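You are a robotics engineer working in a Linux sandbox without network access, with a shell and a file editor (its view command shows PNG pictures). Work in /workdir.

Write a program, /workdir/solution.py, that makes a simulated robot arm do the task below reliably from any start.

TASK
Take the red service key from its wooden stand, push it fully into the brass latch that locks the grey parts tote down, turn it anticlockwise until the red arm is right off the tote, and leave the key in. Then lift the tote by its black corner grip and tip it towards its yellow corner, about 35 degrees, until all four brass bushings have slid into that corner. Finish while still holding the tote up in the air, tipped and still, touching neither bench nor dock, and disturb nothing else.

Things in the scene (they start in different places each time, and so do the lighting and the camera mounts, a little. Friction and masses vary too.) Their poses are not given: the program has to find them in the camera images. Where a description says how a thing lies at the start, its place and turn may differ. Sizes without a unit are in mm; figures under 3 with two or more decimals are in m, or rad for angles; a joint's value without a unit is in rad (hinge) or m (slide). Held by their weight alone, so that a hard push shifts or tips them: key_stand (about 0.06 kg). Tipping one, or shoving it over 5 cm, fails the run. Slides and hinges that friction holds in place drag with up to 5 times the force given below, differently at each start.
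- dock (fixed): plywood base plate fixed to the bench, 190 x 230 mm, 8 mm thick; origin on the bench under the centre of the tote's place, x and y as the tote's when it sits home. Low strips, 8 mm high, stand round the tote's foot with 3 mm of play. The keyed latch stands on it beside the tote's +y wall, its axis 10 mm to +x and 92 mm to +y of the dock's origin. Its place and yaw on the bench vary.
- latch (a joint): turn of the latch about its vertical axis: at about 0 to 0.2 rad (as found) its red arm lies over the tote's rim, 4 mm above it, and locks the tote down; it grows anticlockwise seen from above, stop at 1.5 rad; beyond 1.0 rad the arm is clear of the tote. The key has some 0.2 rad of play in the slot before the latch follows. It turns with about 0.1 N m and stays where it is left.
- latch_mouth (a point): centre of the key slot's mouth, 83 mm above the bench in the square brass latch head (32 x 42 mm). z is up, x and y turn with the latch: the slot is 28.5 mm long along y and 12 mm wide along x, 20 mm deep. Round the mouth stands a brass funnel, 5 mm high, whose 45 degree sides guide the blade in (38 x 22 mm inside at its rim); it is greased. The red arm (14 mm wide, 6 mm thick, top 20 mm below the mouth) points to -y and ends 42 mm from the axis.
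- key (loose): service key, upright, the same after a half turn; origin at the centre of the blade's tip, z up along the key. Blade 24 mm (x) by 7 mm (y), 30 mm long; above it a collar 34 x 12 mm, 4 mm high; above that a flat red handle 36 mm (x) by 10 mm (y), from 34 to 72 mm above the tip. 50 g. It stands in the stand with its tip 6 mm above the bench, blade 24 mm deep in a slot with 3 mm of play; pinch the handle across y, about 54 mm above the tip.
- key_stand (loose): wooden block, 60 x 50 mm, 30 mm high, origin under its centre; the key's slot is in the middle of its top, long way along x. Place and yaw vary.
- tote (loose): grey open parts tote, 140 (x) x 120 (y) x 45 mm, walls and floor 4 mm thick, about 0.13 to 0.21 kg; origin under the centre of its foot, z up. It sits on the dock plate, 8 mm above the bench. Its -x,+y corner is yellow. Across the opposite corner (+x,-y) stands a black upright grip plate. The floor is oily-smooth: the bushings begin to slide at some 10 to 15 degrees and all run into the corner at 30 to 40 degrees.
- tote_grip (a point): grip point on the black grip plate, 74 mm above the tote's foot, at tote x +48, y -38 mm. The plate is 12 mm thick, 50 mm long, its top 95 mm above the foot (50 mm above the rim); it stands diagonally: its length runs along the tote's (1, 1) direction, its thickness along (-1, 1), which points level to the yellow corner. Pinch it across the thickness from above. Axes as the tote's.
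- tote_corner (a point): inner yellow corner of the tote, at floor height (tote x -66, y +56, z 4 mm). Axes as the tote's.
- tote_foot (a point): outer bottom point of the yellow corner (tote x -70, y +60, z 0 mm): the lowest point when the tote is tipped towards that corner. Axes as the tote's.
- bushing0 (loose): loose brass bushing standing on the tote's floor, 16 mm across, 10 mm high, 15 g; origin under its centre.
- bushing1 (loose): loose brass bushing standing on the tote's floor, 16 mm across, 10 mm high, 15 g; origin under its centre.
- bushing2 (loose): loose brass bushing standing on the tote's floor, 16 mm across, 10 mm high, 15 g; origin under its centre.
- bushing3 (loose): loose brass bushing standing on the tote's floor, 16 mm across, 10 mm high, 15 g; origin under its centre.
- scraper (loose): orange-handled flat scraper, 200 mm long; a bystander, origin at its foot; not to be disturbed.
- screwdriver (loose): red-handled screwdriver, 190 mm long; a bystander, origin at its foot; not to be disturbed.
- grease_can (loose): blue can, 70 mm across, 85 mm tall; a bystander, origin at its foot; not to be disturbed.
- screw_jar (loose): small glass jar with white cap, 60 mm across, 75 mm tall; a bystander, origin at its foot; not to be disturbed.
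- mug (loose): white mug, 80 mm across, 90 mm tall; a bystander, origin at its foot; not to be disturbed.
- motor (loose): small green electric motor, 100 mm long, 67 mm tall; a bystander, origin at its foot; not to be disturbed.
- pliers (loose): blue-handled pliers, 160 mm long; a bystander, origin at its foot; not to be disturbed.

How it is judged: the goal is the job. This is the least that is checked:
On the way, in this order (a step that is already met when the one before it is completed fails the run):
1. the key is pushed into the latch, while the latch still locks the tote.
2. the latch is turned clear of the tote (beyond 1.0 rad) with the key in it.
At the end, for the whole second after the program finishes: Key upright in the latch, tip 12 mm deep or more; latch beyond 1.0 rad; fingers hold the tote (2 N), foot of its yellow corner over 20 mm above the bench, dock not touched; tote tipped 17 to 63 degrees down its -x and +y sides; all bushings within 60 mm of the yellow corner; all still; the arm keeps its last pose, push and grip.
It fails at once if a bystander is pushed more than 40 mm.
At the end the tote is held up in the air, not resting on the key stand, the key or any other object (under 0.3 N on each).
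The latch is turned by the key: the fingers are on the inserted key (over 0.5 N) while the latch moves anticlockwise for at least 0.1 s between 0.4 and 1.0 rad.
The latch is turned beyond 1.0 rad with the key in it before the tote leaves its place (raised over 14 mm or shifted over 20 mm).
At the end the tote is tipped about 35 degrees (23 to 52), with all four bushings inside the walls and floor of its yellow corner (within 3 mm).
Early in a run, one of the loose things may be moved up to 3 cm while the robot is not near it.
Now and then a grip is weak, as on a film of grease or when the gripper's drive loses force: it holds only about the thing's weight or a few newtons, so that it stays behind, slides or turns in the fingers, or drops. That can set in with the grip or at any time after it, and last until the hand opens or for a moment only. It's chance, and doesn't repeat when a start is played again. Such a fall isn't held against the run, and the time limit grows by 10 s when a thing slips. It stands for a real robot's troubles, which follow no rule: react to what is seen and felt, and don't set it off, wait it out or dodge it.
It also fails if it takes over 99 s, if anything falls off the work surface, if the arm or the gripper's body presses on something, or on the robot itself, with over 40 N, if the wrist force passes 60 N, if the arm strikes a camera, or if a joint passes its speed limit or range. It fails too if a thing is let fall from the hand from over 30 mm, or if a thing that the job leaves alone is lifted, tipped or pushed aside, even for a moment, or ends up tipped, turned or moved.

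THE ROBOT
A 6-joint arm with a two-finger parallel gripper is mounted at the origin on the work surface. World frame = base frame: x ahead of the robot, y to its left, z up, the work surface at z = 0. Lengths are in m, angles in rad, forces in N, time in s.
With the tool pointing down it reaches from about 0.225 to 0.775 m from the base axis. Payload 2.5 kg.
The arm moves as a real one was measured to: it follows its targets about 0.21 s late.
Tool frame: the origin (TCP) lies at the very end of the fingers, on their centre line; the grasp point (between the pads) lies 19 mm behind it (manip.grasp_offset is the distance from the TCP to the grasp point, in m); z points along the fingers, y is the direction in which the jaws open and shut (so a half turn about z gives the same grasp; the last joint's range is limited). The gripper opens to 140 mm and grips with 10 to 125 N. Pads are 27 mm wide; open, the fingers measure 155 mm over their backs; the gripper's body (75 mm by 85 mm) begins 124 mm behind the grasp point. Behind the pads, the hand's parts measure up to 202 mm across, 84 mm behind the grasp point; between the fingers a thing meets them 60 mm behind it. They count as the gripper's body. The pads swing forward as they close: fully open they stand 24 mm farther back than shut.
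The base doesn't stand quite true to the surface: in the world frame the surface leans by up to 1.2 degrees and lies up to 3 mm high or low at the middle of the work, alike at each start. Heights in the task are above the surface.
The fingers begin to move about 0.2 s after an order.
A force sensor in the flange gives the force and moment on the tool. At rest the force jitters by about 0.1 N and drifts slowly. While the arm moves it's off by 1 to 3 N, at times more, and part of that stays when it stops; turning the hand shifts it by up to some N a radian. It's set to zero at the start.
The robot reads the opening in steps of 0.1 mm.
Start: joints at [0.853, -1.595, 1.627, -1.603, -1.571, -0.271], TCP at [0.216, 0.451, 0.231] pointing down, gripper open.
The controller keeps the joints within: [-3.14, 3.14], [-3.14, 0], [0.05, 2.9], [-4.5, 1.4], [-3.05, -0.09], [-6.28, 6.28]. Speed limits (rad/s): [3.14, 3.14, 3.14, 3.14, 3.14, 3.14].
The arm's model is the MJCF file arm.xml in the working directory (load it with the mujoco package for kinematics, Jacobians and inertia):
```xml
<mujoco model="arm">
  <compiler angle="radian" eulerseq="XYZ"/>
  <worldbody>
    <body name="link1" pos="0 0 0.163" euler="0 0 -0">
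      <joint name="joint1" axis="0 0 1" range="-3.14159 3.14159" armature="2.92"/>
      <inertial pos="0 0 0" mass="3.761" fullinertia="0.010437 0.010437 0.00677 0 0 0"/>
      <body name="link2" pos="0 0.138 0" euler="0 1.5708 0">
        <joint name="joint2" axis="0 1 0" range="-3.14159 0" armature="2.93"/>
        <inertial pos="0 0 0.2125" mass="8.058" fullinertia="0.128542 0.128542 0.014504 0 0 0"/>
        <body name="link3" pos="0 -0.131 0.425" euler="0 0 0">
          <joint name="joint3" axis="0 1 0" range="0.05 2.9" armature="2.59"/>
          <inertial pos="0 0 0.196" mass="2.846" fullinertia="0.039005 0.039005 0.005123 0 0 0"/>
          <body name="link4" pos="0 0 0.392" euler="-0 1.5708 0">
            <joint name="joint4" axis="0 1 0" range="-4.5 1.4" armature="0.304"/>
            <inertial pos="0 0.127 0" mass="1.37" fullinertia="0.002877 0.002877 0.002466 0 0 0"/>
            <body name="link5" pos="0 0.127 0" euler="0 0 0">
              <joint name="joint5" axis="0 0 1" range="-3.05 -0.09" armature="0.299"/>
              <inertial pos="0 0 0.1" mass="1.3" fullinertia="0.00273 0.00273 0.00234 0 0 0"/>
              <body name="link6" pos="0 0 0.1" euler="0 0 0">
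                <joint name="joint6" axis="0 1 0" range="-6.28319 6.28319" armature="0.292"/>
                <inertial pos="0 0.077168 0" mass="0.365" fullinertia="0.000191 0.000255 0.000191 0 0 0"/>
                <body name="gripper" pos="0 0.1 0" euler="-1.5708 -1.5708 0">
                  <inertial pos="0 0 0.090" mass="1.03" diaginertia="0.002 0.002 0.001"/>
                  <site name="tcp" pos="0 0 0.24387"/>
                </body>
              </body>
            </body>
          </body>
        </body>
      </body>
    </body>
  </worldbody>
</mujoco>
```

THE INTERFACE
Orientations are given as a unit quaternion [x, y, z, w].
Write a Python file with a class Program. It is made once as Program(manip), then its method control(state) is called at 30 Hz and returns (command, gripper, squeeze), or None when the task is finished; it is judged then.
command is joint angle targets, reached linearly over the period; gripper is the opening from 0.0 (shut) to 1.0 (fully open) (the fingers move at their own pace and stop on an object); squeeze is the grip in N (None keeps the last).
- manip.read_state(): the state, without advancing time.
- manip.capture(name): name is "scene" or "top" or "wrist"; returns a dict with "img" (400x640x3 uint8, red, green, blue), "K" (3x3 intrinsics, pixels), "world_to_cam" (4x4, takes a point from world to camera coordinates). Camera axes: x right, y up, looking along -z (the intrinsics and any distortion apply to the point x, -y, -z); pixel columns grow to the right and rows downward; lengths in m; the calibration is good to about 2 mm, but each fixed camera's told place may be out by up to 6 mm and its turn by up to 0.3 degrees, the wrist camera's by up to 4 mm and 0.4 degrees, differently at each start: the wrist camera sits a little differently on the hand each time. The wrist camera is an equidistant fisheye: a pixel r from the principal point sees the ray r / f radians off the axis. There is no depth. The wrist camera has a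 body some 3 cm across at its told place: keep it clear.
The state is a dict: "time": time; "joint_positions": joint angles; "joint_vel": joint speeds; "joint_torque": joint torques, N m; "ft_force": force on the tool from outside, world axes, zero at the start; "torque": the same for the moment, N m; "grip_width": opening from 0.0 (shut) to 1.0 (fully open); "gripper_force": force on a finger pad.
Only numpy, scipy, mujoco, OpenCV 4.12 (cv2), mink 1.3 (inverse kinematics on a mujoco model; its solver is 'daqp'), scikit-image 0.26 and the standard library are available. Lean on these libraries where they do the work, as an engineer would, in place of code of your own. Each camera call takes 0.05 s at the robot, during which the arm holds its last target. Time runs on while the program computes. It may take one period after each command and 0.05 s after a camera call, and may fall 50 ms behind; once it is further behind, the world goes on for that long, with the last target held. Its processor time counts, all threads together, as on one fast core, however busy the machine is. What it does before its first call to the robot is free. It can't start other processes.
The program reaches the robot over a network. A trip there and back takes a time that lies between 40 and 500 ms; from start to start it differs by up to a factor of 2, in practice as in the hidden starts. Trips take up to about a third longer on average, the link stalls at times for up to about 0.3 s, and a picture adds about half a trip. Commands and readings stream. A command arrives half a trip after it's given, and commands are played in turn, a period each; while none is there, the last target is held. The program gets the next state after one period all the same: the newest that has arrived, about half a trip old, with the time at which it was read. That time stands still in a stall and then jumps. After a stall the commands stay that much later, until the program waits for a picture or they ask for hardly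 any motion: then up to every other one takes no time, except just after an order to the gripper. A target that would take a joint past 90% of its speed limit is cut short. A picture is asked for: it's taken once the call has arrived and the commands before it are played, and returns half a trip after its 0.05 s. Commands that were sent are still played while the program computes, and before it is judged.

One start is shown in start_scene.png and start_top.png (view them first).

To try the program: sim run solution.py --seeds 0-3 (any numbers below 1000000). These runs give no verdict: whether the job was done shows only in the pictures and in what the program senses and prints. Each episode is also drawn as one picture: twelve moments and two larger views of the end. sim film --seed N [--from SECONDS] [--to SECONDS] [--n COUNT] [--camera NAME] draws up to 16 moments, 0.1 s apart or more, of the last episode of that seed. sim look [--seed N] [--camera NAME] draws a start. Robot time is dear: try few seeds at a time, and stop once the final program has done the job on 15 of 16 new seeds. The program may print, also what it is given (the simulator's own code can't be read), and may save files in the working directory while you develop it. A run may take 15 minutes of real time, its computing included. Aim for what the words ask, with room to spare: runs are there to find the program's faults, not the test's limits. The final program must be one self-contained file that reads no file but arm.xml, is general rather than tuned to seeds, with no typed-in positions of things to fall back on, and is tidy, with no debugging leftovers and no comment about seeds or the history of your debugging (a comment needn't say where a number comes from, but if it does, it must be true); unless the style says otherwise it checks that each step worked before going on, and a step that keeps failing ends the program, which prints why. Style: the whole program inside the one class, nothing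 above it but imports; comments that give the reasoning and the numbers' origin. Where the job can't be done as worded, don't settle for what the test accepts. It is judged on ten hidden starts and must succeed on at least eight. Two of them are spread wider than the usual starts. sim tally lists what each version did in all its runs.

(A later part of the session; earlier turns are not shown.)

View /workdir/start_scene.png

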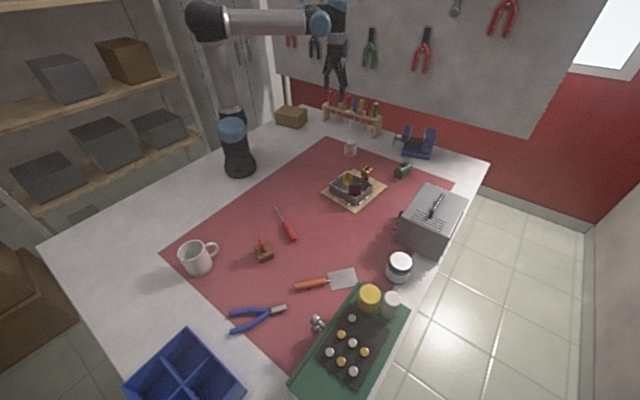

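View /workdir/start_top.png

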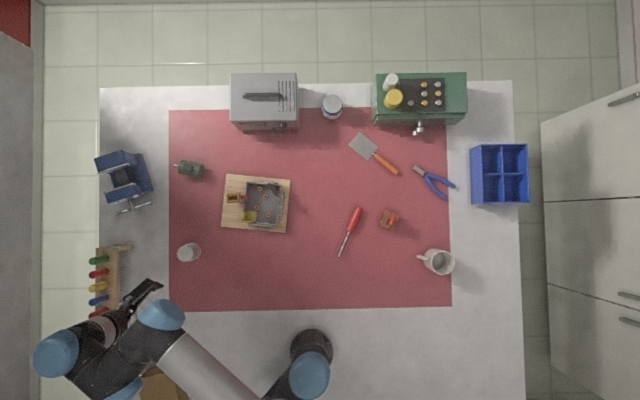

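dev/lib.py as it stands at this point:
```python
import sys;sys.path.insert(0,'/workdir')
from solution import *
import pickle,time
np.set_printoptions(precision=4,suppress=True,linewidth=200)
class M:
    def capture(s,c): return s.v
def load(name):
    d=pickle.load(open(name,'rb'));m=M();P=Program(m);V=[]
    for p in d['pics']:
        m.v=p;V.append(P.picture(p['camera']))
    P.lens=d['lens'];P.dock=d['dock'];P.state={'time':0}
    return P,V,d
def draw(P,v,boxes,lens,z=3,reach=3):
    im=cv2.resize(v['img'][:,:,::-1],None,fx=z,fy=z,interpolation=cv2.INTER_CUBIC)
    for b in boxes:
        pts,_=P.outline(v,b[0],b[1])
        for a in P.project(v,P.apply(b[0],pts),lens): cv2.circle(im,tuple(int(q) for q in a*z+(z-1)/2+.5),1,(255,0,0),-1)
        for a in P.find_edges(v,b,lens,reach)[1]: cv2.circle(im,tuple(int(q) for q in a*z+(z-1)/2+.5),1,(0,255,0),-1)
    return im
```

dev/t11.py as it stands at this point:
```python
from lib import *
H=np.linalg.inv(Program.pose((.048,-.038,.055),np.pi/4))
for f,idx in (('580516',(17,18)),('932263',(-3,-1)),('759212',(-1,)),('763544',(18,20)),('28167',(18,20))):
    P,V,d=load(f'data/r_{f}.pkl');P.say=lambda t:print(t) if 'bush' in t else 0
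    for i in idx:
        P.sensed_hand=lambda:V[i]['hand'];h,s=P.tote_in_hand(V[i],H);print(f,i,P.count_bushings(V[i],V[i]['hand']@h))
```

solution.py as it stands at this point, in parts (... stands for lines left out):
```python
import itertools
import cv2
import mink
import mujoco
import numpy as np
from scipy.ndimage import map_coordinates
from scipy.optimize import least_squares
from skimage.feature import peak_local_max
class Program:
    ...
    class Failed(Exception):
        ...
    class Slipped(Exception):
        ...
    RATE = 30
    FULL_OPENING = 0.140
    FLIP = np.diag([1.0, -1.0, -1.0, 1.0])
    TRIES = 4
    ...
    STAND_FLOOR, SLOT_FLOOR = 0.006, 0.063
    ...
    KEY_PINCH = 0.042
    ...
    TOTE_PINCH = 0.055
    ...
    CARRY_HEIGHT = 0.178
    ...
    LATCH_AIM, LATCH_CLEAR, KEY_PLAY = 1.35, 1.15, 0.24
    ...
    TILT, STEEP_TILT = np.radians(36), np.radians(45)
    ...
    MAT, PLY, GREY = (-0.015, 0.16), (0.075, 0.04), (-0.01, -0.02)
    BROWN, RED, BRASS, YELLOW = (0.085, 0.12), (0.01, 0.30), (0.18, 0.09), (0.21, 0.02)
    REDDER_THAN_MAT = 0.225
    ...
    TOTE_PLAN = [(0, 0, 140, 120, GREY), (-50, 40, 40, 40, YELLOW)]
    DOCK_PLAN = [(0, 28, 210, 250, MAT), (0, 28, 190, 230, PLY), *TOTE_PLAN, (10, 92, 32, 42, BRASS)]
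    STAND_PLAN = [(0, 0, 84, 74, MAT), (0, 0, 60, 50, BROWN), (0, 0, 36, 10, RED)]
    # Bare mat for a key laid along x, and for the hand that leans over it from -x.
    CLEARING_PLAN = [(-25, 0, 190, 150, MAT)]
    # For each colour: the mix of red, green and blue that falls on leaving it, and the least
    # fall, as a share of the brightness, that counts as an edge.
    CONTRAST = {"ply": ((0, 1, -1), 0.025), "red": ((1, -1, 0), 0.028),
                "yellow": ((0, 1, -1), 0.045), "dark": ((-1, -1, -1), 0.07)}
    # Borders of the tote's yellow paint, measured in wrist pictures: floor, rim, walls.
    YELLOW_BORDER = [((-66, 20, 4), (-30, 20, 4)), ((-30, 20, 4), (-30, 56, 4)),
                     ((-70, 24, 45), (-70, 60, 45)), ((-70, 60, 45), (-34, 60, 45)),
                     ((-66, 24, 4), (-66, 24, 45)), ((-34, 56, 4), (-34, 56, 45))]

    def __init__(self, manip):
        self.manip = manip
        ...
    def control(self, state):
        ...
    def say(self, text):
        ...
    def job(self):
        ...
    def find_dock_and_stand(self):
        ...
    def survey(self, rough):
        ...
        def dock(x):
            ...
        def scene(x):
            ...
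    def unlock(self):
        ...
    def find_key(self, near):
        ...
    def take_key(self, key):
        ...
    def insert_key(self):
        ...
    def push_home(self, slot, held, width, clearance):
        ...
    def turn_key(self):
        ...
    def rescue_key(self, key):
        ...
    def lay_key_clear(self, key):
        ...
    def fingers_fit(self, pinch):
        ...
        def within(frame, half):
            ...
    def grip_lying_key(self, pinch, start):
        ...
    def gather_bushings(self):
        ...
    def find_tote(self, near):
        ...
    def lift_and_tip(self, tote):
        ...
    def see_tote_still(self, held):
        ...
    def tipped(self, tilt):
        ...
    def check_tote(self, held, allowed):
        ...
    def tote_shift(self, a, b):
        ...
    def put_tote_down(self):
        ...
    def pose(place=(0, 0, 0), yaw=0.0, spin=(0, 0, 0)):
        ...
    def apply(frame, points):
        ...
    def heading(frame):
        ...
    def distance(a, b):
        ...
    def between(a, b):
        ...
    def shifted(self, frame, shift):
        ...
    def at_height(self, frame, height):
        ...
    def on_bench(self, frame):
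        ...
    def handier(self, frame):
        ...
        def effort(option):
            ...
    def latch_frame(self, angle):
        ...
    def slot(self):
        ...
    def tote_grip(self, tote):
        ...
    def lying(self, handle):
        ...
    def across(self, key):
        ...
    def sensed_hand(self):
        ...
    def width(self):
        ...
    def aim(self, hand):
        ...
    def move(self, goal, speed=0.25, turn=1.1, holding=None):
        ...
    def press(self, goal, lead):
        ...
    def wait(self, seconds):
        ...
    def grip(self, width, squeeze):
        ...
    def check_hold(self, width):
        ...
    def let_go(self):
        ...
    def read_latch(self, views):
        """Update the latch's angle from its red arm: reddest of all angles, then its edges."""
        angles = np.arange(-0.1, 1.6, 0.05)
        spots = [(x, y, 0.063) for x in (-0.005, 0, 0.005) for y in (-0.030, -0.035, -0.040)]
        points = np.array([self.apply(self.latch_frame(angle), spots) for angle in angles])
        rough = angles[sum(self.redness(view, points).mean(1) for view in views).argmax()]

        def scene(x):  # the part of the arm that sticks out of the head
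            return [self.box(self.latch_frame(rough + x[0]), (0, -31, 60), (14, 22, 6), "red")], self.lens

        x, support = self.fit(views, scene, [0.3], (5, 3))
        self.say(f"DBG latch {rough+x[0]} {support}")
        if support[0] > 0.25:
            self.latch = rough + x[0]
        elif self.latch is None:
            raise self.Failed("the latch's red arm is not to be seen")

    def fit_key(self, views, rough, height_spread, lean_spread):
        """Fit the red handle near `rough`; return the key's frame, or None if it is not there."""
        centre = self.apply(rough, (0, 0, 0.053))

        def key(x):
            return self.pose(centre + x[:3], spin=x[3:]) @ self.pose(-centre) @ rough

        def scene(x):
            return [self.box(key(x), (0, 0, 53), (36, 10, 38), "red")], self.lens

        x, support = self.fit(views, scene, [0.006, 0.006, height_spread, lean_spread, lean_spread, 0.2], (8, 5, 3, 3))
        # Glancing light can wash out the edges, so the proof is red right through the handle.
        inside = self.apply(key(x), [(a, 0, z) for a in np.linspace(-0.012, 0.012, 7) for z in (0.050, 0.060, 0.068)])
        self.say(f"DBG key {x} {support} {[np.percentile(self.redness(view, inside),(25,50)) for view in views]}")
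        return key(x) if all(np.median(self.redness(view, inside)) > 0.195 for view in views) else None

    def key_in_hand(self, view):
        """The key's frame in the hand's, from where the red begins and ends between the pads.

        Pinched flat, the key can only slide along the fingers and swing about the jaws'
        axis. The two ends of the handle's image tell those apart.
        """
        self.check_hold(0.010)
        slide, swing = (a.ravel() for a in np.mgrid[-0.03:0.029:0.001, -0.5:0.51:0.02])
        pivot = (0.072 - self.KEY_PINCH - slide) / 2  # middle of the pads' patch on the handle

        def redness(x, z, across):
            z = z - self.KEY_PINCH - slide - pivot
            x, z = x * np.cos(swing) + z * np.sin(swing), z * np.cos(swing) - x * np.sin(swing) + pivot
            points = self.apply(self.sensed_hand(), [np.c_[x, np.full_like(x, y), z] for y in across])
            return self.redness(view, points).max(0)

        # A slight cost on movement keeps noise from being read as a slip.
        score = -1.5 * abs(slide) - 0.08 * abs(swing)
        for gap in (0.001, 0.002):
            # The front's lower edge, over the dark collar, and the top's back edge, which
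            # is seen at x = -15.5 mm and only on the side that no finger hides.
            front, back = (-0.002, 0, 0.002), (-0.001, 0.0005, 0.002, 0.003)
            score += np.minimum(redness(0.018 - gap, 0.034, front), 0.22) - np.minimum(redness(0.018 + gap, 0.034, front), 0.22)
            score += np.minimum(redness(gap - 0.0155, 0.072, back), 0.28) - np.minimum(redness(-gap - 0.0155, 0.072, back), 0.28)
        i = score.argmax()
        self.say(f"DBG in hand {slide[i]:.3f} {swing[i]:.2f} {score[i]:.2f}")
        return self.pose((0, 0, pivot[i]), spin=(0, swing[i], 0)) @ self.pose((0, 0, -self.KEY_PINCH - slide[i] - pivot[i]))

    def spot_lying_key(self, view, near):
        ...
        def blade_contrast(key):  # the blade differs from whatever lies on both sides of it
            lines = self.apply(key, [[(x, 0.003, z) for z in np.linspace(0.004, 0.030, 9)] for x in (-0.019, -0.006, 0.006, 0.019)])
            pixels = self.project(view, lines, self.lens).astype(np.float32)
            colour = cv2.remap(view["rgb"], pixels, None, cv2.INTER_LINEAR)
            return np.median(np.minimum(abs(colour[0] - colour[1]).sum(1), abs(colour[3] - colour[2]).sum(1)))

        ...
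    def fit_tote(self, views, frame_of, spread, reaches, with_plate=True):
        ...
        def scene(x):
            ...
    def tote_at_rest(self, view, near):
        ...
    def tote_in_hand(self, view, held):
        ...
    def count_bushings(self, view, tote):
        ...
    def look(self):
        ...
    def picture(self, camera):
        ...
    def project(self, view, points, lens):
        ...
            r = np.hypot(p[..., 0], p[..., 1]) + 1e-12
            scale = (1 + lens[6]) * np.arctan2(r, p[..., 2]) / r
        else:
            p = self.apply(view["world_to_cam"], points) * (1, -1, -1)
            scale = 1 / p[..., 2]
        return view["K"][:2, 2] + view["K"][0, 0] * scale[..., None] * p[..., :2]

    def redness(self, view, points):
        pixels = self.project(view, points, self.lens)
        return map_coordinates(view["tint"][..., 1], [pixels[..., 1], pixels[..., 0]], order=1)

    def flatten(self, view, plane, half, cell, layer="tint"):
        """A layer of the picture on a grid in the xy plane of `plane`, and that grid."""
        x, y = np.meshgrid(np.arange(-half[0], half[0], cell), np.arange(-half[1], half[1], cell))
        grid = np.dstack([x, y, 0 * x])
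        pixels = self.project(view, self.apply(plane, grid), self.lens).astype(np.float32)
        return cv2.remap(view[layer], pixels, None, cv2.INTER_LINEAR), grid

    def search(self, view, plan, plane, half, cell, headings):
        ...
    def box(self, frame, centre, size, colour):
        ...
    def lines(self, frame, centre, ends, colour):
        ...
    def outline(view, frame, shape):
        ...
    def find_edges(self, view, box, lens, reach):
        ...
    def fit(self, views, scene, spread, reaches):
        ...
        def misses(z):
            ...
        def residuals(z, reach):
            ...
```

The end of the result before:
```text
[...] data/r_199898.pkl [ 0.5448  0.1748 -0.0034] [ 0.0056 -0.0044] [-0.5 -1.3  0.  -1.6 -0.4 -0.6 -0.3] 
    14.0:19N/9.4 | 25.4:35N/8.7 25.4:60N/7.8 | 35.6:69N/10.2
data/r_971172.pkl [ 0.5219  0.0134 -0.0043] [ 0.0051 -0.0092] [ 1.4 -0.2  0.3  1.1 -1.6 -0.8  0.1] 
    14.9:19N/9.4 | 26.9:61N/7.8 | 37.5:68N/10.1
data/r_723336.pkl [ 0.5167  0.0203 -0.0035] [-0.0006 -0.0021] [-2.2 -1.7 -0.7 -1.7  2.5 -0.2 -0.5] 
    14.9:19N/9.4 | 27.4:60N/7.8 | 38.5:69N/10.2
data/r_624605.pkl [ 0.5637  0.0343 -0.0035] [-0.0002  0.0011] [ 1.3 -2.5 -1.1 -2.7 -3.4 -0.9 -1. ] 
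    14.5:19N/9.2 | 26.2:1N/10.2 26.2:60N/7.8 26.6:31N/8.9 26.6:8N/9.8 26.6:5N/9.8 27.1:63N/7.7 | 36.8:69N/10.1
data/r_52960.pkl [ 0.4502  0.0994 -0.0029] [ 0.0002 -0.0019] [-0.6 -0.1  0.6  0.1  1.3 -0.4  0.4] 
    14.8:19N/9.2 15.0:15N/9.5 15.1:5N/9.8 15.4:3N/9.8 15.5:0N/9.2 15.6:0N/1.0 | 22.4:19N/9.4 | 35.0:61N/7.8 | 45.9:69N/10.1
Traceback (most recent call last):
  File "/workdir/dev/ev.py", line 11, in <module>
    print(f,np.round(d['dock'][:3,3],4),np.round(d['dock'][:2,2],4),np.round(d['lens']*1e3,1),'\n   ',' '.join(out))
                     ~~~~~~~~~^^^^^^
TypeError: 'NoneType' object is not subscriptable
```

```bash
cd /workdir; cat > dev/t12.py <<'E'
from lib import *
P,V,d=load(sys.argv[1]);P.manip.v=d['pics'][0]
rough,st=P.find_dock_and_stand()
def dock(x): return rough @ P.pose(x[7:10], x[10], (x[11], x[12], 0))
def scene(x): return [P.box(dock(x), (0, 28, 4), (190, 230, 8), "ply")], x[:7]
spread = [0.002] * 3 + [0.0035] * 3 + [0.003] + [0.02] * 3 + [0.1, 0.01, 0.01]
x,s=P.fit(V[1:4],scene,spread,(18,8,4,3));print(x,s)
cv2.imwrite('m.png',np.hstack([draw(P,V[i],*scene(x))[50:900,550:1350] for i in (1,2,3)]))
E
python dev/t12.py data/r_283907.pkl; grep "DBG key\|DBG tote" dev/o.txt | cut -c1-200
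```

View /workdir/m.png

```text
[ 0.0018 -0.0002  0.0007  0.0003 -0.0027 -0.0003  0.0005 -0.0036 -0.0029 -0.0032  0.0428  0.004   0.0005] [0.2089]
     11.4 s  DBG key [ 0.0007  0.0008 -0.0001  0.0309  0.0123  0.0147] [1.] [array([0.2725, 0.2761])]
     13.8 s  DBG key [-0.0001  0.0005  0.0017 -0.0121 -0.0015 -0.0191] [0.9519] [array([0.2714, 0.2737]), array([0.2747, 0.2759])]
     27.1 s  DBG key [ 0.0016  0.0006 -0.0001 -0.0014 -0.0064 -0.0071] [0.9808] [array([0.2788, 0.285 ])]
     34.2 s  DBG key [-0.0003  0.0002 -0.      0.0068 -0.0063 -0.0186] [1.] [array([0.2738, 0.2918])]
     36.3 s  DBG tote [-0.0019  0.0032  0.0047] [0.5    0.7708 0.5833]
     37.9 s  DBG tote [ 0.0004 -0.0004  0.003   0.0084  0.0101 -0.0055] [0.6284 0.7083 0.5139]
     41.4 s  DBG tote [-0.0003 -0.0003 -0.0006  0.0039] [0.8243 0.6354]
     45.5 s  DBG tote [-0.     -0.0002  0.0003 -0.0085] [0.5676 0.625 ]
     46.5 s  DBG tote [ 0.     -0.0001  0.0002 -0.0061] [0.5676 0.6771]
     12.3 s  DBG key [ 0.0011  0.0004 -0.0001  0.0002  0.0014  0.005 ] [1.] [array([0.2772, 0.2788])]
     14.1 s  DBG key [ 0.0001 -0.0004 -0.0004  0.0003  0.0299 -0.0285] [0.9808] [array([0.277 , 0.2785]), array([0.3076, 0.318 ])]
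     27.6 s  DBG key [ 0.0017  0.0006 -0.0001 -0.0092  0.0323 -0.0639] [0.8077] [array([0.2387, 0.2428])]
     34.5 s  DBG key [ 0.0007  0.0005 -0.0001  0.0027 -0.0057 -0.0089] [0.9808] [array([0.2472, 0.2597])]
     36.6 s  DBG tote [-0.003   0.0037  0.0085] [0.473  0.7396 0.4583]
     38.4 s  DBG tote [-0.0001 -0.0006  0.0015  0.0016  0.0078 -0.0073] [0.6284 0.6927 0.5208]
     41.9 s  DBG tote [-0.0004 -0.     -0.0005  0.    ] [0.8378 0.6667]
     46.1 s  DBG tote [ 0.0002 -0.      0.0005  0.0035] [0.6892 0.5625]
     47.2 s  DBG tote [ 0.0002 -0.0001  0.0007 -0.0006] [0.6892 0.5521]
     10.9 s  DBG key [-0.0007  0.0013 -0.0001 -0.0005  0.0008  0.0128] [1.] [array([0.2632, 0.266 ])]
     12.4 s  DBG key [-0.0002  0.0005  0.0002  0.0254  0.0188 -0.0319] [1.] [array([0.2612, 0.2649]), array([0.293 , 0.3028])]
     23.8 s  DBG key [0.0002 0.0052 0.     0.0038 0.0071 0.0144] [0.6346] [array([0.2159, 0.2229])]
     30.5 s  DBG key [-0.0001  0.0007 -0.      0.0041 -0.0096 -0.0087] [0.9038] [array([0.2459, 0.2618])]
     32.4 s  DBG tote [-0.0017  0.0032  0.0072] [0.5676 0.7083 0.5833]
     33.9 s  DBG tote [-0.0001 -0.0002  0.0009 -0.0004  0.0062 -0.0053] [0.6757 0.7083 0.4097]
     37.1 s  DBG tote [ 0.0003  0.0002  0.0009 -0.0062] [0.8378 0.6771]
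     41.1 s  DBG tote [-0.      0.      0.0003  0.0028] [0.7432 0.6667]
     41.9 s  DBG tote [-0.      0.      0.0003  0.0017] [0.7297 0.6771]
     11.4 s  DBG key [-0.0006 -0.     -0.0001  0.0219  0.0106  0.0089] [1.] [array([0.2502, 0.2514])]
     13.3 s  DBG key [ 0.0002  0.0004  0.0021 -0.0059  0.0068 -0.0202] [0.8462] [array([0.2505, 0.252 ]), array([0.2247, 0.2434])]
     25.3 s  DBG key [ 0.0007  0.0012 -0.     -0.0002 -0.0108 -0.0544] [0.5385] [array([0.1903, 0.2025])]
     32.0 s  DBG key [-0.0005  0.0005 -0.0001  0.0048  0.002  -0.0454] [1.] [array([0.2189, 0.2259])]
     34.1 s  DBG tote [-0.0034  0.0024  0.0031] [0.3243 0.7708 0.4583]
     35.7 s  DBG tote [-0.0001  0.0003  0.0023  0.0004  0.0042 -0.0032] [0.473  0.7188 0.5486]
     39.1 s  DBG tote [-0.0001 -0.0003  0.     -0.0024] [0.7838 0.6354]
     43.1 s  DBG tote [ 0.0003 -0.0002  0.0007  0.0018] [0.6351 0.4688]
     44.0 s  DBG tote [ 0.0003 -0.0001  0.0005  0.0042] [0.6351 0.4271]
     11.4 s  DBG key [-0.0006 -0.0005 -0.0001  0.0006  0.0006  0.0101] [1.] [array([0.2509, 0.256 ])]
     13.2 s  DBG key [-0.0003 -0.     -0.0008  0.0142  0.0107 -0.0292] [0.975] [array([0.2509, 0.2562]), array([0.2903, 0.2982])]
     25.7 s  DBG key [ 0.0032  0.0026  0.      0.0174  0.0199 -0.0167] [0.5962] [array([0.2172, 0.2238])]
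     32.7 s  DBG key [ 0.0011 -0.0003 -0.0001  0.0191 -0.0112 -0.0031] [0.8654] [array([0.2508, 0.2678])]
     34.9 s  DBG tote [-0.0018  0.0051  0.0059] [0.527  0.6562 0.4028]
     36.6 s  DBG tote [-0.0004  0.0002  0.0004  0.0019  0.0058 -0.004 ] [0.6959 0.651  0.6389]
     40.1 s  DBG tote [-0.0006 -0.0001 -0.0016  0.0065] [0.8378 0.6042]
     44.3 s  DBG tote [ 0.0001 -0.0002  0.0007 -0.0018] [0.8243 0.6042]
     45.3 s  DBG tote [ 0.0001 -0.0003  0.0007 -0.0036] [0.8243 0.5729]
     11.2 s  DBG key [-0.      0.0006  0.     -0.0002 -0.0005  0.011 ] [1.] [array([0.2451, 0.2514])]
     12.9 s  DBG key [ 0.0009 -0.      0.0009 -0.0098  0.0217 -0.0194] [0.9519] [array([0.244 , 0.2468]), array([0.2769, 0.2829])]
     24.6 s  DBG key [ 0.0038  0.0011  0.     -0.0037  0.034  -0.0485] [0.6346] [array([0.2326, 0.2504])]
     31.4 s  DBG key [-0.      0.0004 -0.0001  0.005   0.0029 -0.0334] [1.] [array([0.2459, 0.2483])]
     33.4 s  DBG tote [-0.0025  0.0032  0.0066] [0.6757 0.8542 0.3889]
     35.0 s  DBG tote [-0.0003  0.0001  0.0006  0.0042  0.0065 -0.0032] [0.7905 0.7656 0.625 ]
     38.4 s  DBG tote [-0.0002  0.     -0.0007  0.0008] [0.8649 0.6562]
     42.5 s  DBG tote [ 0.0001 -0.0001  0.0004  0.0013] [0.8784 0.5833]
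     43.4 s  DBG tote [ 0.0001 -0.      0.0004  0.0024] [0.8649 0.625 ]
     11.3 s  DBG key [ 0.0013  0.0007 -0.0001  0.0393 -0.0029 -0.0072] [0.9808] [array([0.2796, 0.2836])]
     13.1 s  DBG key [-0.0001  0.0004  0.0015 -0.0262  0.0011 -0.006 ] [0.9519] [array([0.2809, 0.2853]), array([0.2673, 0.273 ])]
     18.9 s  DBG key [ 0.0008  0.001  -0.0001  0.0448  0.0009  0.0154] [1.] [array([0.2785, 0.2803])]
     20.8 s  DBG key [-0.0004 -0.0006 -0.0008 -0.0412  0.0119  0.0069] [0.9712] [array([0.2782, 0.2798]), array([0.2686, 0.2755])]
     33.4 s  DBG key [ 0.0027 -0.     -0.      0.0017 -0.0158 -0.1246] [0.7308] [array([0.2525, 0.2586])]
     40.3 s  DBG key [ 0.0007  0.0003 -0.0001  0.0018  0.003  -0.0277] [1.] [array([0.2762, 0.2887])]
     42.4 s  DBG tote [-0.0026  0.0057 -0.0089] [0.4459 0.6562 0.5   ]
     44.1 s  DBG tote [-0.      0.0004  0.0021  0.0056  0.0051  0.0045] [0.6149 0.6667 0.5694]
     47.5 s  DBG tote [ 0.001  -0.0004  0.0006  0.0105] [0.8378 0.5938]
     51.7 s  DBG tote [ 0.0002 -0.0003  0.0008 -0.0036] [0.8378 0.5625]
     52.6 s  DBG tote [ 0.0001 -0.0003  0.0008 -0.0031] [0.8378 0.5521]
```

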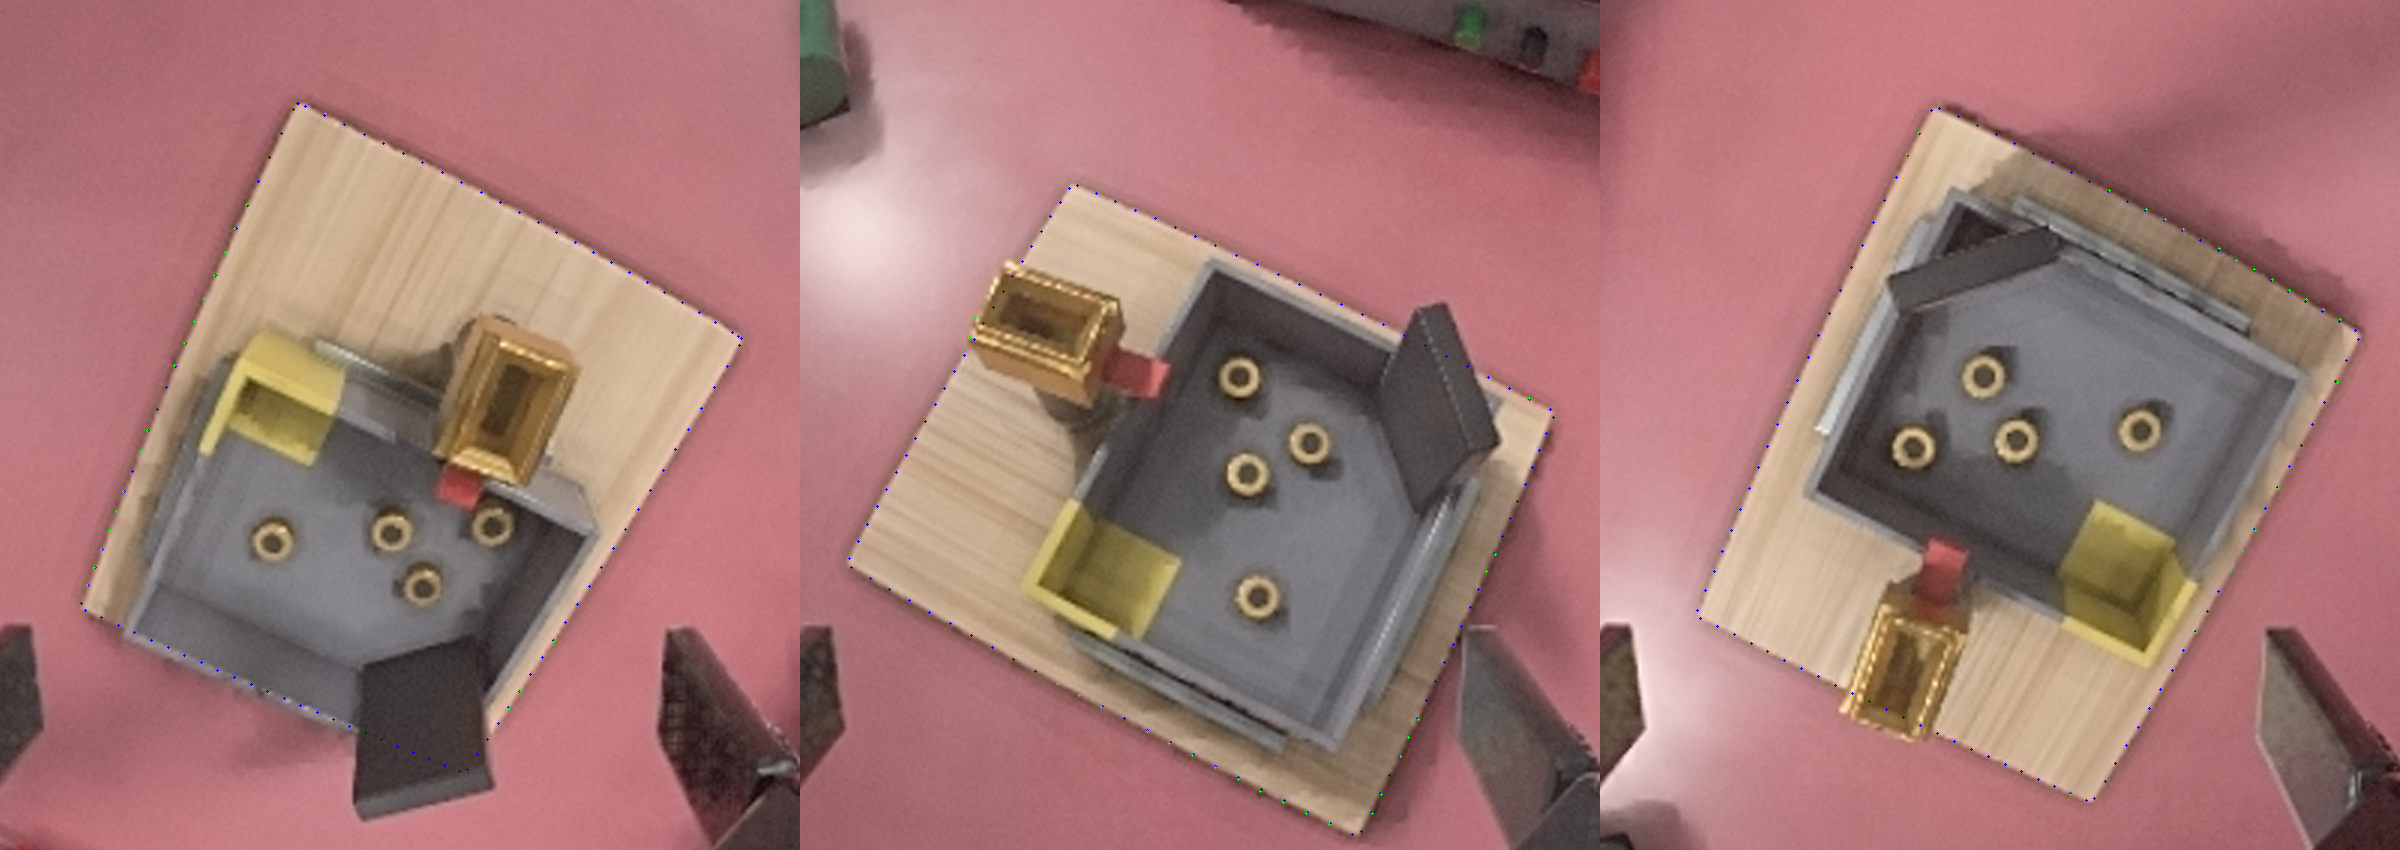

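```bash
cd /workdir; python - <<'E'
s=open('solution.py').read()
def R(a,b):
    global s
    assert s.count(a)>=1,a
    s=s.replace(a,b)
a=s.index('    CONTRAST = ');b=s.index("    # Borders of the tote")
s=s[:a]+'''    CONTRAST = {"ply": ((-0.5, 1, -0.5), 0.014), "red": ((1, -1, 0), 0.018),
                "yellow": ((0, 1, -1), 0.025), "dark": ((-1, -1, -1), 0.07)}
'''+s[b:]
a=s.index('        # Glancing light can');b=s.index('    def key_in_hand(')
s=s[:a]+'''        # Besides edges there must be red right through the handle: an empty latch or stand
        # has edges too, but there redness less yellowness is near 0, and on the key near 0.2.
        inside = self.apply(key(x), [(a, 0, z) for a in np.linspace(-0.012, 0.012, 7) for z in (0.050, 0.060, 0.068)])
        red = min(np.percentile(self.sample(view, inside) @ (-1, 1), 25) for view in views)
        self.say(f"DBG key {x} {support} {red}")
        return key(x) if support[0] > 0.3 and red > 0.1 else None

'''+s[b:]
R('''    def redness(self, view, points):
        pixels = self.project(view, points, self.lens)
        return map_coordinates(view["tint"][..., 1], [pixels[..., 1], pixels[..., 0]], order=1)
''','''    def sample(self, view, points, layer="tint"):
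        """A layer of the picture at an array of points in the world."""
        pixels = self.project(view, points, self.lens).astype(np.float32)
        values = cv2.remap(view[layer], pixels.reshape(-1, pixels.shape[-2], 2), None, cv2.INTER_LINEAR)
        return values.reshape(*pixels.shape[:-1], -1)
''')
R('sum(self.redness(view, points).mean(1) for view in views)','sum(self.sample(view, points)[..., 1].mean(1) for view in views)')
R('return self.redness(view, points).max(0)','return self.sample(view, points)[..., 1].max(0)')
R('''        pixels = self.project(view, self.apply(plane, grid), self.lens).astype(np.float32)
        return cv2.remap(view[layer], pixels, None, cv2.INTER_LINEAR), grid''','''        return self.sample(view, self.apply(plane, grid), layer), grid''')
R('''            pixels = self.project(view, lines, self.lens).astype(np.float32)
            colour = cv2.remap(view["rgb"], pixels, None, cv2.INTER_LINEAR)
''','''            colour = self.sample(view, lines, "rgb")
''')
open('solution.py','w').write(s)
E
cat > dev/reg.py <<'E'
from lib import *
import glob
H=np.linalg.inv(Program.pose((.048,-.038,.055),np.pi/4))
sat,gain,cast=eval(sys.argv[1])
def deg(im):
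    f=im.astype(np.float32);g=f.mean(2,keepdims=True);return np.uint8(np.clip((g+(f-g)*sat)*gain*np.array(cast),0,255))
for f in sys.argv[2:] or '147626 298061 199898 971172 723336 624605 283907 932263 759212'.split():
    d=pickle.load(open(f'data/r_{f}.pkl','rb'));m=M();P=Program(m);V=[];out=[];P.say=lambda t:out.append(t);P.state={'time':0}
    for p in d['pics']: m.v=dict(p,img=deg(p['img']));V.append(P.picture(p['camera']))
    area=P.pose((.5,0,.025));T=V[0]
    rough,e1=P.search(T,P.DOCK_PLAN,area,(.42,.6),.006,range(0,360,6));rough=rough@P.pose((0,0,-.025))
    st,e2=P.search(T,P.STAND_PLAN,area,(.34,.6),.004,range(0,180,30))
    T2=dict(T,tint=T['tint'].copy());cv2.circle(T2['tint'],tuple(int(a) for a in P.project(T,st[:3,3],P.lens)),14,(-1,-1),-1);_,e3=P.search(T2,P.STAND_PLAN,area,(.34,.6),.004,range(0,180,30))
    def dock(x): return rough @ P.pose(x[7:10], x[10], (x[11], x[12], 0))
    x,s=P.fit(V[1:4],lambda x:([P.box(dock(x), (0, 28, 4), (190, 230, 8), "ply")], x[:7]),[0.002] * 3 + [0.0035] * 3 + [0.003] + [0.02] * 3 + [0.1, 0.01, 0.01],(18,8,4,3))
    P.dock=dock(x);P.lens=x[:7];P.read_latch(V[2:4]);o='%s top %.3f %.3f/%.3f dock %.2f z%.1f n%s latch %.2f/%s'%(f,e1,e2,e3,s[0],P.dock[2,3]*1e3,(P.dock[:2,2]*1e3).round(0),P.latch,out[-1][-8:-3])
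    if d['dock'] is not None:
        o+=' d%s'%((P.slot()[:3,3]-(d['dock']@P.pose((.01,.092,.063)))[:3,3])*1e3).round(1)
        K=lambda:' %s/%.2f'%(out[-1].split('[')[2][:4],float(out[-1].split()[-1]))
        P.fit_key([V[3]],P.slot(),.001,.03);o+=' neg'+K()
        P.hand=V[4]['hand'];P.arm.update(np.zeros(6)+[0,-1,1,0,-1,0]);stand=P.on_bench(st)
        s2,_=P.search(V[4],P.STAND_PLAN,stand@P.pose((0,0,.045)),(.11,.11),.002,range(0,180,6));k=P.fit_key([V[4]],P.on_bench(s2)@P.pose((0,0,.006)),.001,.03);o+=' stand'+K()
        if k is not None: P.fit_key(V[4:6],k,.002,.03);o+=K()
        for i in (6,7): P.read_latch([V[i]]);o+=' L%.2f/%s'%(P.latch,out[-1].split('[')[1][:4]);P.fit_key([V[i]],P.slot(),.001,.03);o+=K()
        t,s=P.tote_at_rest(V[8],P.dock);o+=' tote %.2f'%s
        t2,s=P.fit_tote(V[8:10],lambda x:t@P.pose(x[:3],spin=x[3:]),[0.003, 0.003, 0.002, 0.01, 0.01, 0.03], (4, 3, 3));o+=' %.2f'%s
        h=np.linalg.inv(V[10]['hand']@P.pose((0,0,-.022)))@t2
        for i in (10,11,12):
            P.sensed_hand=lambda:V[i]['hand'];h2,s=P.tote_in_hand(V[i],h);o+=' %.2f/%.1f'%(s,P.tote_shift(h,h2)*1e3);h=h2
        o+=' n=%d'%P.count_bushings(V[12],V[12]['hand']@h)
    print(o)
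E
for a in "1,1,(1,1,1)" "0.75,1,(1,1,1)" "1,0.5,(1.05,1,0.93)" "1.1,1,(0.95,1,1.06)"; do echo $a; python dev/reg.py "$a"; done
```

```text
1,1,(1,1,1)
147626 top 0.053 0.050/0.065 dock 0.87 z-3.3 n[ 7. -1.] latch 0.02/[0.86 d[ 0.2  0.  -0.1] neg 0.23/-0.05 stand 1.] /0.27 0.99/0.27 L0.01/0.81 1.] /0.28 L1.33/0.90 1.] /0.27 tote 0.82 0.86 0.86/0.5 0.89/1.0 0.89/0.2 n=4
298061 top 0.051 0.050/0.067 dock 0.92 z-3.1 n[6. 3.] latch 0.20/[0.81 d[ 0.2  0.3 -0. ] neg 0.09/-0.00 stand 1.] /0.27 0.93/0.27 L0.21/0.81 0.92/0.23 L1.33/0.81 0.96/0.24 tote 0.88 0.89 0.88/0.5 0.95/1.0 0.95/0.2 n=4
199898 top 0.048 0.047/0.066 dock 0.88 z-3.9 n[ 7. -5.] latch 0.08/[0.90 d[ 0.2 -0.  -0.5] neg 0.46/-0.06 stand 1.] /0.26 1.] /0.26 L0.07/0.86 0.75/0.21 L1.34/0.81 0.90/0.24 tote 0.91 0.91 0.89/1.8 0.93/0.7 0.93/0.2 n=4
971172 top 0.051 0.050/0.068 dock 0.87 z-4.5 n[ 6. -7.] latch 0.13/[0.90 d[-0.   0.1 -0.3] neg 0.09/-0.02 stand 1.] /0.25 0.88/0.22 L0.12/0.81 0.73/0.18 L1.37/0.81 1.] /0.20 tote 0.76 0.82 0.88/0.4 0.89/1.2 0.91/0.2 n=4
723336 top 0.053 0.049/0.067 dock 0.88 z-3.7 n[ 2. -1.] latch 0.04/[0.81 d[ 0.2  0.  -0.3] neg 0.] /-0.04 stand 1.] /0.24 0.98/0.24 L0.04/0.81 0.69/0.21 L1.32/0.81 0.88/0.24 tote 0.86 0.88 0.88/2.1 0.93/1.0 0.93/0.3 n=4
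624605 top 0.047 0.052/0.068 dock 0.92 z-3.0 n[3. 5.] latch 0.14/[0.86 d[0.1 0.2 0.1] neg 0.01/-0.04 stand 0.88/0.24 0.98/0.24 L0.15/0.86 0.84/0.23 L1.33/0.86 1.] /0.24 tote 0.91 0.91 0.88/0.9 0.95/0.8 0.95/0.4 n=4
283907 top 0.055 0.051/0.065 dock 0.88 z-3.3 n[ 3. -1.] latch 0.10/[0.81
932263 top 0.051 0.051/0.067 dock 0.92 z-2.9 n[5. 3.] latch 0.19/[0.84 d[ 0.3  0.2 -0. ] neg 0.23/-0.03 stand 1.] /0.26 0.97/0.25 L0.20/0.81 0.92/0.23 L1.26/0.81 1.] /0.25 tote 0.99 0.95 0.93/0.6 0.93/0.9 0.93/0.3 n=4
759212 top 0.049 0.049/0.066 dock 0.88 z-3.2 n[ 5. -4.] latch 0.08/[0.79 d[ 0.1  0.1 -0.2] neg 0.17/-0.04 stand 1.] /0.26 0.99/0.26 L0.06/0.95 0.94/0.22 L1.30/0.81 1.] /0.26 tote 1.00 0.94 0.92/0.8 0.92/1.2 0.92/0.5 n=4
0.75,1,(1,1,1)
147626 top 0.056 0.064/0.071 dock 0.87 z-3.3 n[ 8. -2.] latch 0.02/[0.86 d[ 0.3  0.  -0.1] neg 0.09/-0.04 stand 1.] /0.20 0.99/0.20 L0.01/0.81 0.98/0.21 L1.33/0.90 1.] /0.21 tote 0.82 0.86 0.85/0.5 0.82/1.0 0.81/0.3 n=4
298061 top 0.054 0.060/0.067 dock 0.92 z-3.1 n[6. 2.] latch 0.20/[0.84 d[0.2 0.2 0. ] neg 0.03/-0.04 stand 1.] /0.21 0.93/0.21 L0.21/0.86 0.84/0.18 L1.33/0.81 0.98/0.18 tote 0.85 0.87 0.86/0.5 0.92/1.0 0.92/0.2 n=4
199898 top 0.052 0.066/0.066 dock 0.88 z-3.9 n[ 6. -5.] latch 0.08/[0.90 d[ 0.1 -0.  -0.4] neg 0.09/-0.04 stand 1.] /0.20 0.95/0.20 L0.07/0.86 0.73/0.16 L1.34/0.81 0.90/0.18 tote 0.88 0.88 0.86/1.9 0.91/0.7 0.91/0.2 n=4
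971172 top 0.053 0.060/0.066 dock 0.87 z-4.5 n[ 6. -8.] latch 0.13/[0.88 d[-0.1  0.1 -0.3] neg 0.01/-0.01 stand 1.] /0.19 0.86/0.17 L0.12/0.81 0.61/0.14 L1.37/0.81 0.98/0.15 tote 0.43 0.64 0.85/0.3 0.77/1.2 0.77/0.3 n=4
723336 top 0.056 0.064/0.066 dock 0.87 z-3.7 n[ 2. -1.] latch 0.04/[0.81 d[ 0.2  0.1 -0.4] neg 0.] /-0.03 stand 1.] /0.18 0.86/0.18 L0.04/0.81 0.63/0.16 L1.32/0.81 0.80/0.18 tote 0.88 0.88 0.88/2.1 0.91/0.9 0.89/0.5 n=4
624605 top 0.052 0.060/0.065 dock 0.92 z-2.9 n[2. 6.] latch 0.14/[0.86 d[0.1 0.2 0.1] neg 0.13/-0.02 stand 0.53/0.18 0.93/0.18 L0.15/0.86 0.78/0.17 L1.33/0.86 1.] /0.18 tote 0.91 0.91 0.89/0.8 0.92/0.7 0.92/0.4 n=4
283907 top 0.059 0.065/0.070 dock 0.83 z-3.4 n[ 2. -1.] latch 0.10/[0.81
932263 top 0.054 0.061/0.066 dock 0.91 z-2.9 n[5. 4.] latch 0.19/[0.84 d[ 0.3  0.3 -0. ] neg 0.13/-0.02 stand 1.] /0.19 0.92/0.19 L0.20/0.81 0.86/0.17 L1.26/0.81 0.94/0.19 tote 0.91 0.91 0.88/0.7 0.92/0.8 0.91/0.3 n=4
759212 top 0.055 0.068/0.068 dock 0.87 z-3.4 n[ 5. -5.] latch 0.08/[0.79 d[ 0.1  0.  -0.2] neg 0.] /-0.03 stand 0.] /0.00 L0.06/0.95 0.84/0.16 L1.30/0.81 1.] /0.20 tote 0.96 0.91 0.86/0.7 0.85/1.3 0.85/0.5 n=4
1,0.5,(1.05,1,0.93)
147626 top 0.062 0.054/0.066 dock 0.87 z-3.2 n[ 7. -2.] latch 0.02/[0.86 d[0.2 0.  0. ] neg 0.25/-0.04 stand 1.] /0.26 0.99/0.26 L0.01/0.81 1.] /0.27 L1.33/0.81 1.] /0.26 tote 0.86 0.89 0.88/0.4 0.91/1.0 0.91/0.1 n=4
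298061 top 0.058 0.054/0.067 dock 0.92 z-3.0 n[6. 3.] latch 0.20/[0.79 d[0.3 0.3 0.1] neg 0.19/-0.05 stand 1.] /0.27 1.] /0.27 L0.21/0.81 0.98/0.23 L1.33/0.81 0.98/0.23 tote 0.89 0.89 0.89/0.5 0.93/0.8 0.93/0.0 n=4
199898 top 0.057 0.051/0.065 dock 0.88 z-3.8 n[ 7. -4.] latch 0.08/[0.93 d[ 0.2  0.1 -0.4] neg 0.15/-0.04 stand 1.] /0.25 0.95/0.25 L0.06/0.86 0.94/0.21 L1.33/0.81 0.90/0.23 tote 0.89 0.89 0.88/2.0 0.93/0.9 0.93/0.3 n=4
971172 top 0.062 0.057/0.065 dock 0.87 z-4.4 n[ 7. -7.] latch 0.13/[0.90 d[ 0.1  0.1 -0.3] neg 0.17/-0.02 stand 1.] /0.24 0.92/0.22 L0.12/0.81 0.75/0.17 L1.37/0.81 1.] /0.19 tote 0.62 0.76 0.88/0.5 0.89/1.2 0.91/0.2 n=4
723336 top 0.061 0.052/0.066 dock 0.87 z-3.6 n[ 2. -1.] latch 0.04/[0.81 d[ 0.2  0.  -0.3] neg 0.] /-0.03 stand 1.] /0.24 1.] /0.24 L0.04/0.81 0.78/0.20 L1.32/0.81 0.82/0.24 tote 0.89 0.89 0.88/1.9 0.93/1.0 0.92/0.3 n=4
624605 top 0.057 0.059/0.066 dock 0.92 z-2.9 n[3. 5.] latch 0.14/[0.86 d[0.1 0.2 0.2] neg 0.19/-0.04 stand 0.53/0.24 0.95/0.23 L0.15/0.81 0.90/0.22 L1.33/0.81 1.] /0.23 tote 0.89 0.91 0.88/0.8 0.93/0.7 0.93/0.2 n=4
283907 top 0.062 0.054/0.066 dock 0.88 z-3.0 n[ 4. -0.] latch 0.09/[0.81
932263 top 0.059 0.056/0.066 dock 0.91 z-2.8 n[5. 3.] latch 0.19/[0.84 d[0.2 0.2 0.2] neg 0.] /-0.01 stand 1.] /0.25 0.94/0.25 L0.20/0.81 0.92/0.23 L1.26/0.81 0.98/0.24 tote 0.95 0.93 0.92/0.3 0.93/0.7 0.93/0.5 n=4
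759212 top 0.057 0.052/0.066 dock 0.88 z-3.0 n[ 5. -3.] latch 0.08/[0.81 d[0.1 0.1 0. ] neg 0.19/-0.03 stand 1.] /0.25 1.] /0.25 L0.07/1.] 0.90/0.21 L1.30/0.81 1.] /0.25 tote 0.93 0.93 0.88/0.8 0.93/1.4 0.93/0.5 n=4
1.1,1,(0.95,1,1.06)
147626 top 0.050 0.051/0.068 dock 0.87 z-3.4 n[ 8. -1.] latch 0.02/[0.86 d[ 0.2  0.  -0.3] neg 0.19/-0.07 stand 1.] /0.29 0.93/0.29 L0.01/0.86 1.] /0.29 L1.33/0.90 1.] /0.29 tote 0.81 0.84 0.86/0.7 0.89/1.0 0.89/0.2 n=4
298061 top 0.049 0.052/0.071 dock 0.92 z-3.2 n[7. 3.] latch 0.20/[0.88 d[ 0.3  0.3 -0.2] neg 0.09/-0.10 stand 1.] /0.29 0.91/0.29 L0.21/0.86 0.78/0.25 L1.33/0.81 0.96/0.26 tote 0.88 0.89 0.89/0.6 0.95/1.1 0.95/0.2 n=4
199898 top 0.046 0.048/0.069 dock 0.88 z-4.0 n[ 7. -5.] latch 0.08/[0.95 d[ 0.1  0.  -0.6] neg 0.23/-0.08 stand 1.] /0.28 0.98/0.28 L0.07/0.90 0.71/0.23 L1.34/0.95 0.88/0.26 tote 0.91 0.91 0.91/1.6 0.95/0.5 0.95/0.2 n=4
971172 top 0.046 0.049/0.070 dock 0.87 z-4.7 n[ 6. -8.] latch 0.13/[0.90 d[-0.1  0.1 -0.5] neg 0.13/-0.04 stand 1.] /0.26 0.88/0.24 L0.13/0.86 0.76/0.19 L1.37/0.81 1.] /0.21 tote 0.81 0.86 0.91/0.3 0.92/1.3 0.92/0.2 n=4
723336 top 0.051 0.049/0.070 dock 0.87 z-3.9 n[ 2. -1.] latch 0.05/[0.88 d[ 0.1  0.  -0.5] neg 0.25/-0.06 stand 1.] /0.26 0.93/0.26 L0.05/0.86 0.75/0.22 L1.32/0.81 0.75/0.25 tote 0.84 0.87 0.89/2.2 0.95/1.0 0.95/0.4 n=4
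624605 top 0.045 0.049/0.070 dock 0.92 z-3.1 n[3. 5.] latch 0.14/[0.84 d[ 0.2  0.3 -0.1] neg 0.25/-0.08 stand 1.] /0.26 0.94/0.26 L0.15/0.86 0.76/0.25 L1.33/0.86 1.] /0.26 tote 0.89 0.91 0.89/1.0 0.93/0.8 0.95/0.4 n=4
283907 top 0.054 0.053/0.069 dock 0.88 z-3.3 n[ 3. -2.] latch 0.10/[0.81
932263 top 0.048 0.050/0.070 dock 0.92 z-3.0 n[5. 3.] latch 0.19/[0.88 d[ 0.3  0.3 -0.1] neg 0.21/-0.05 stand 1.] /0.27 0.94/0.27 L0.20/0.81 0.92/0.25 L1.26/0.81 1.] /0.27 tote 0.97 0.94 0.92/0.8 0.93/1.0 0.93/0.3 n=4
759212 top 0.048 0.051/0.069 dock 0.88 z-3.6 n[ 6. -4.] latch 0.08/[0.79 d[ 0.2  0.1 -0.5] neg 0.11/-0.07 stand 1.] /0.28 0.97/0.28 L0.06/0.90 0.98/0.24 L1.30/0.81 1.] /0.28 tote 1.00 0.94 0.95/1.0 0.93/1.1 0.93/0.3 n=4
```

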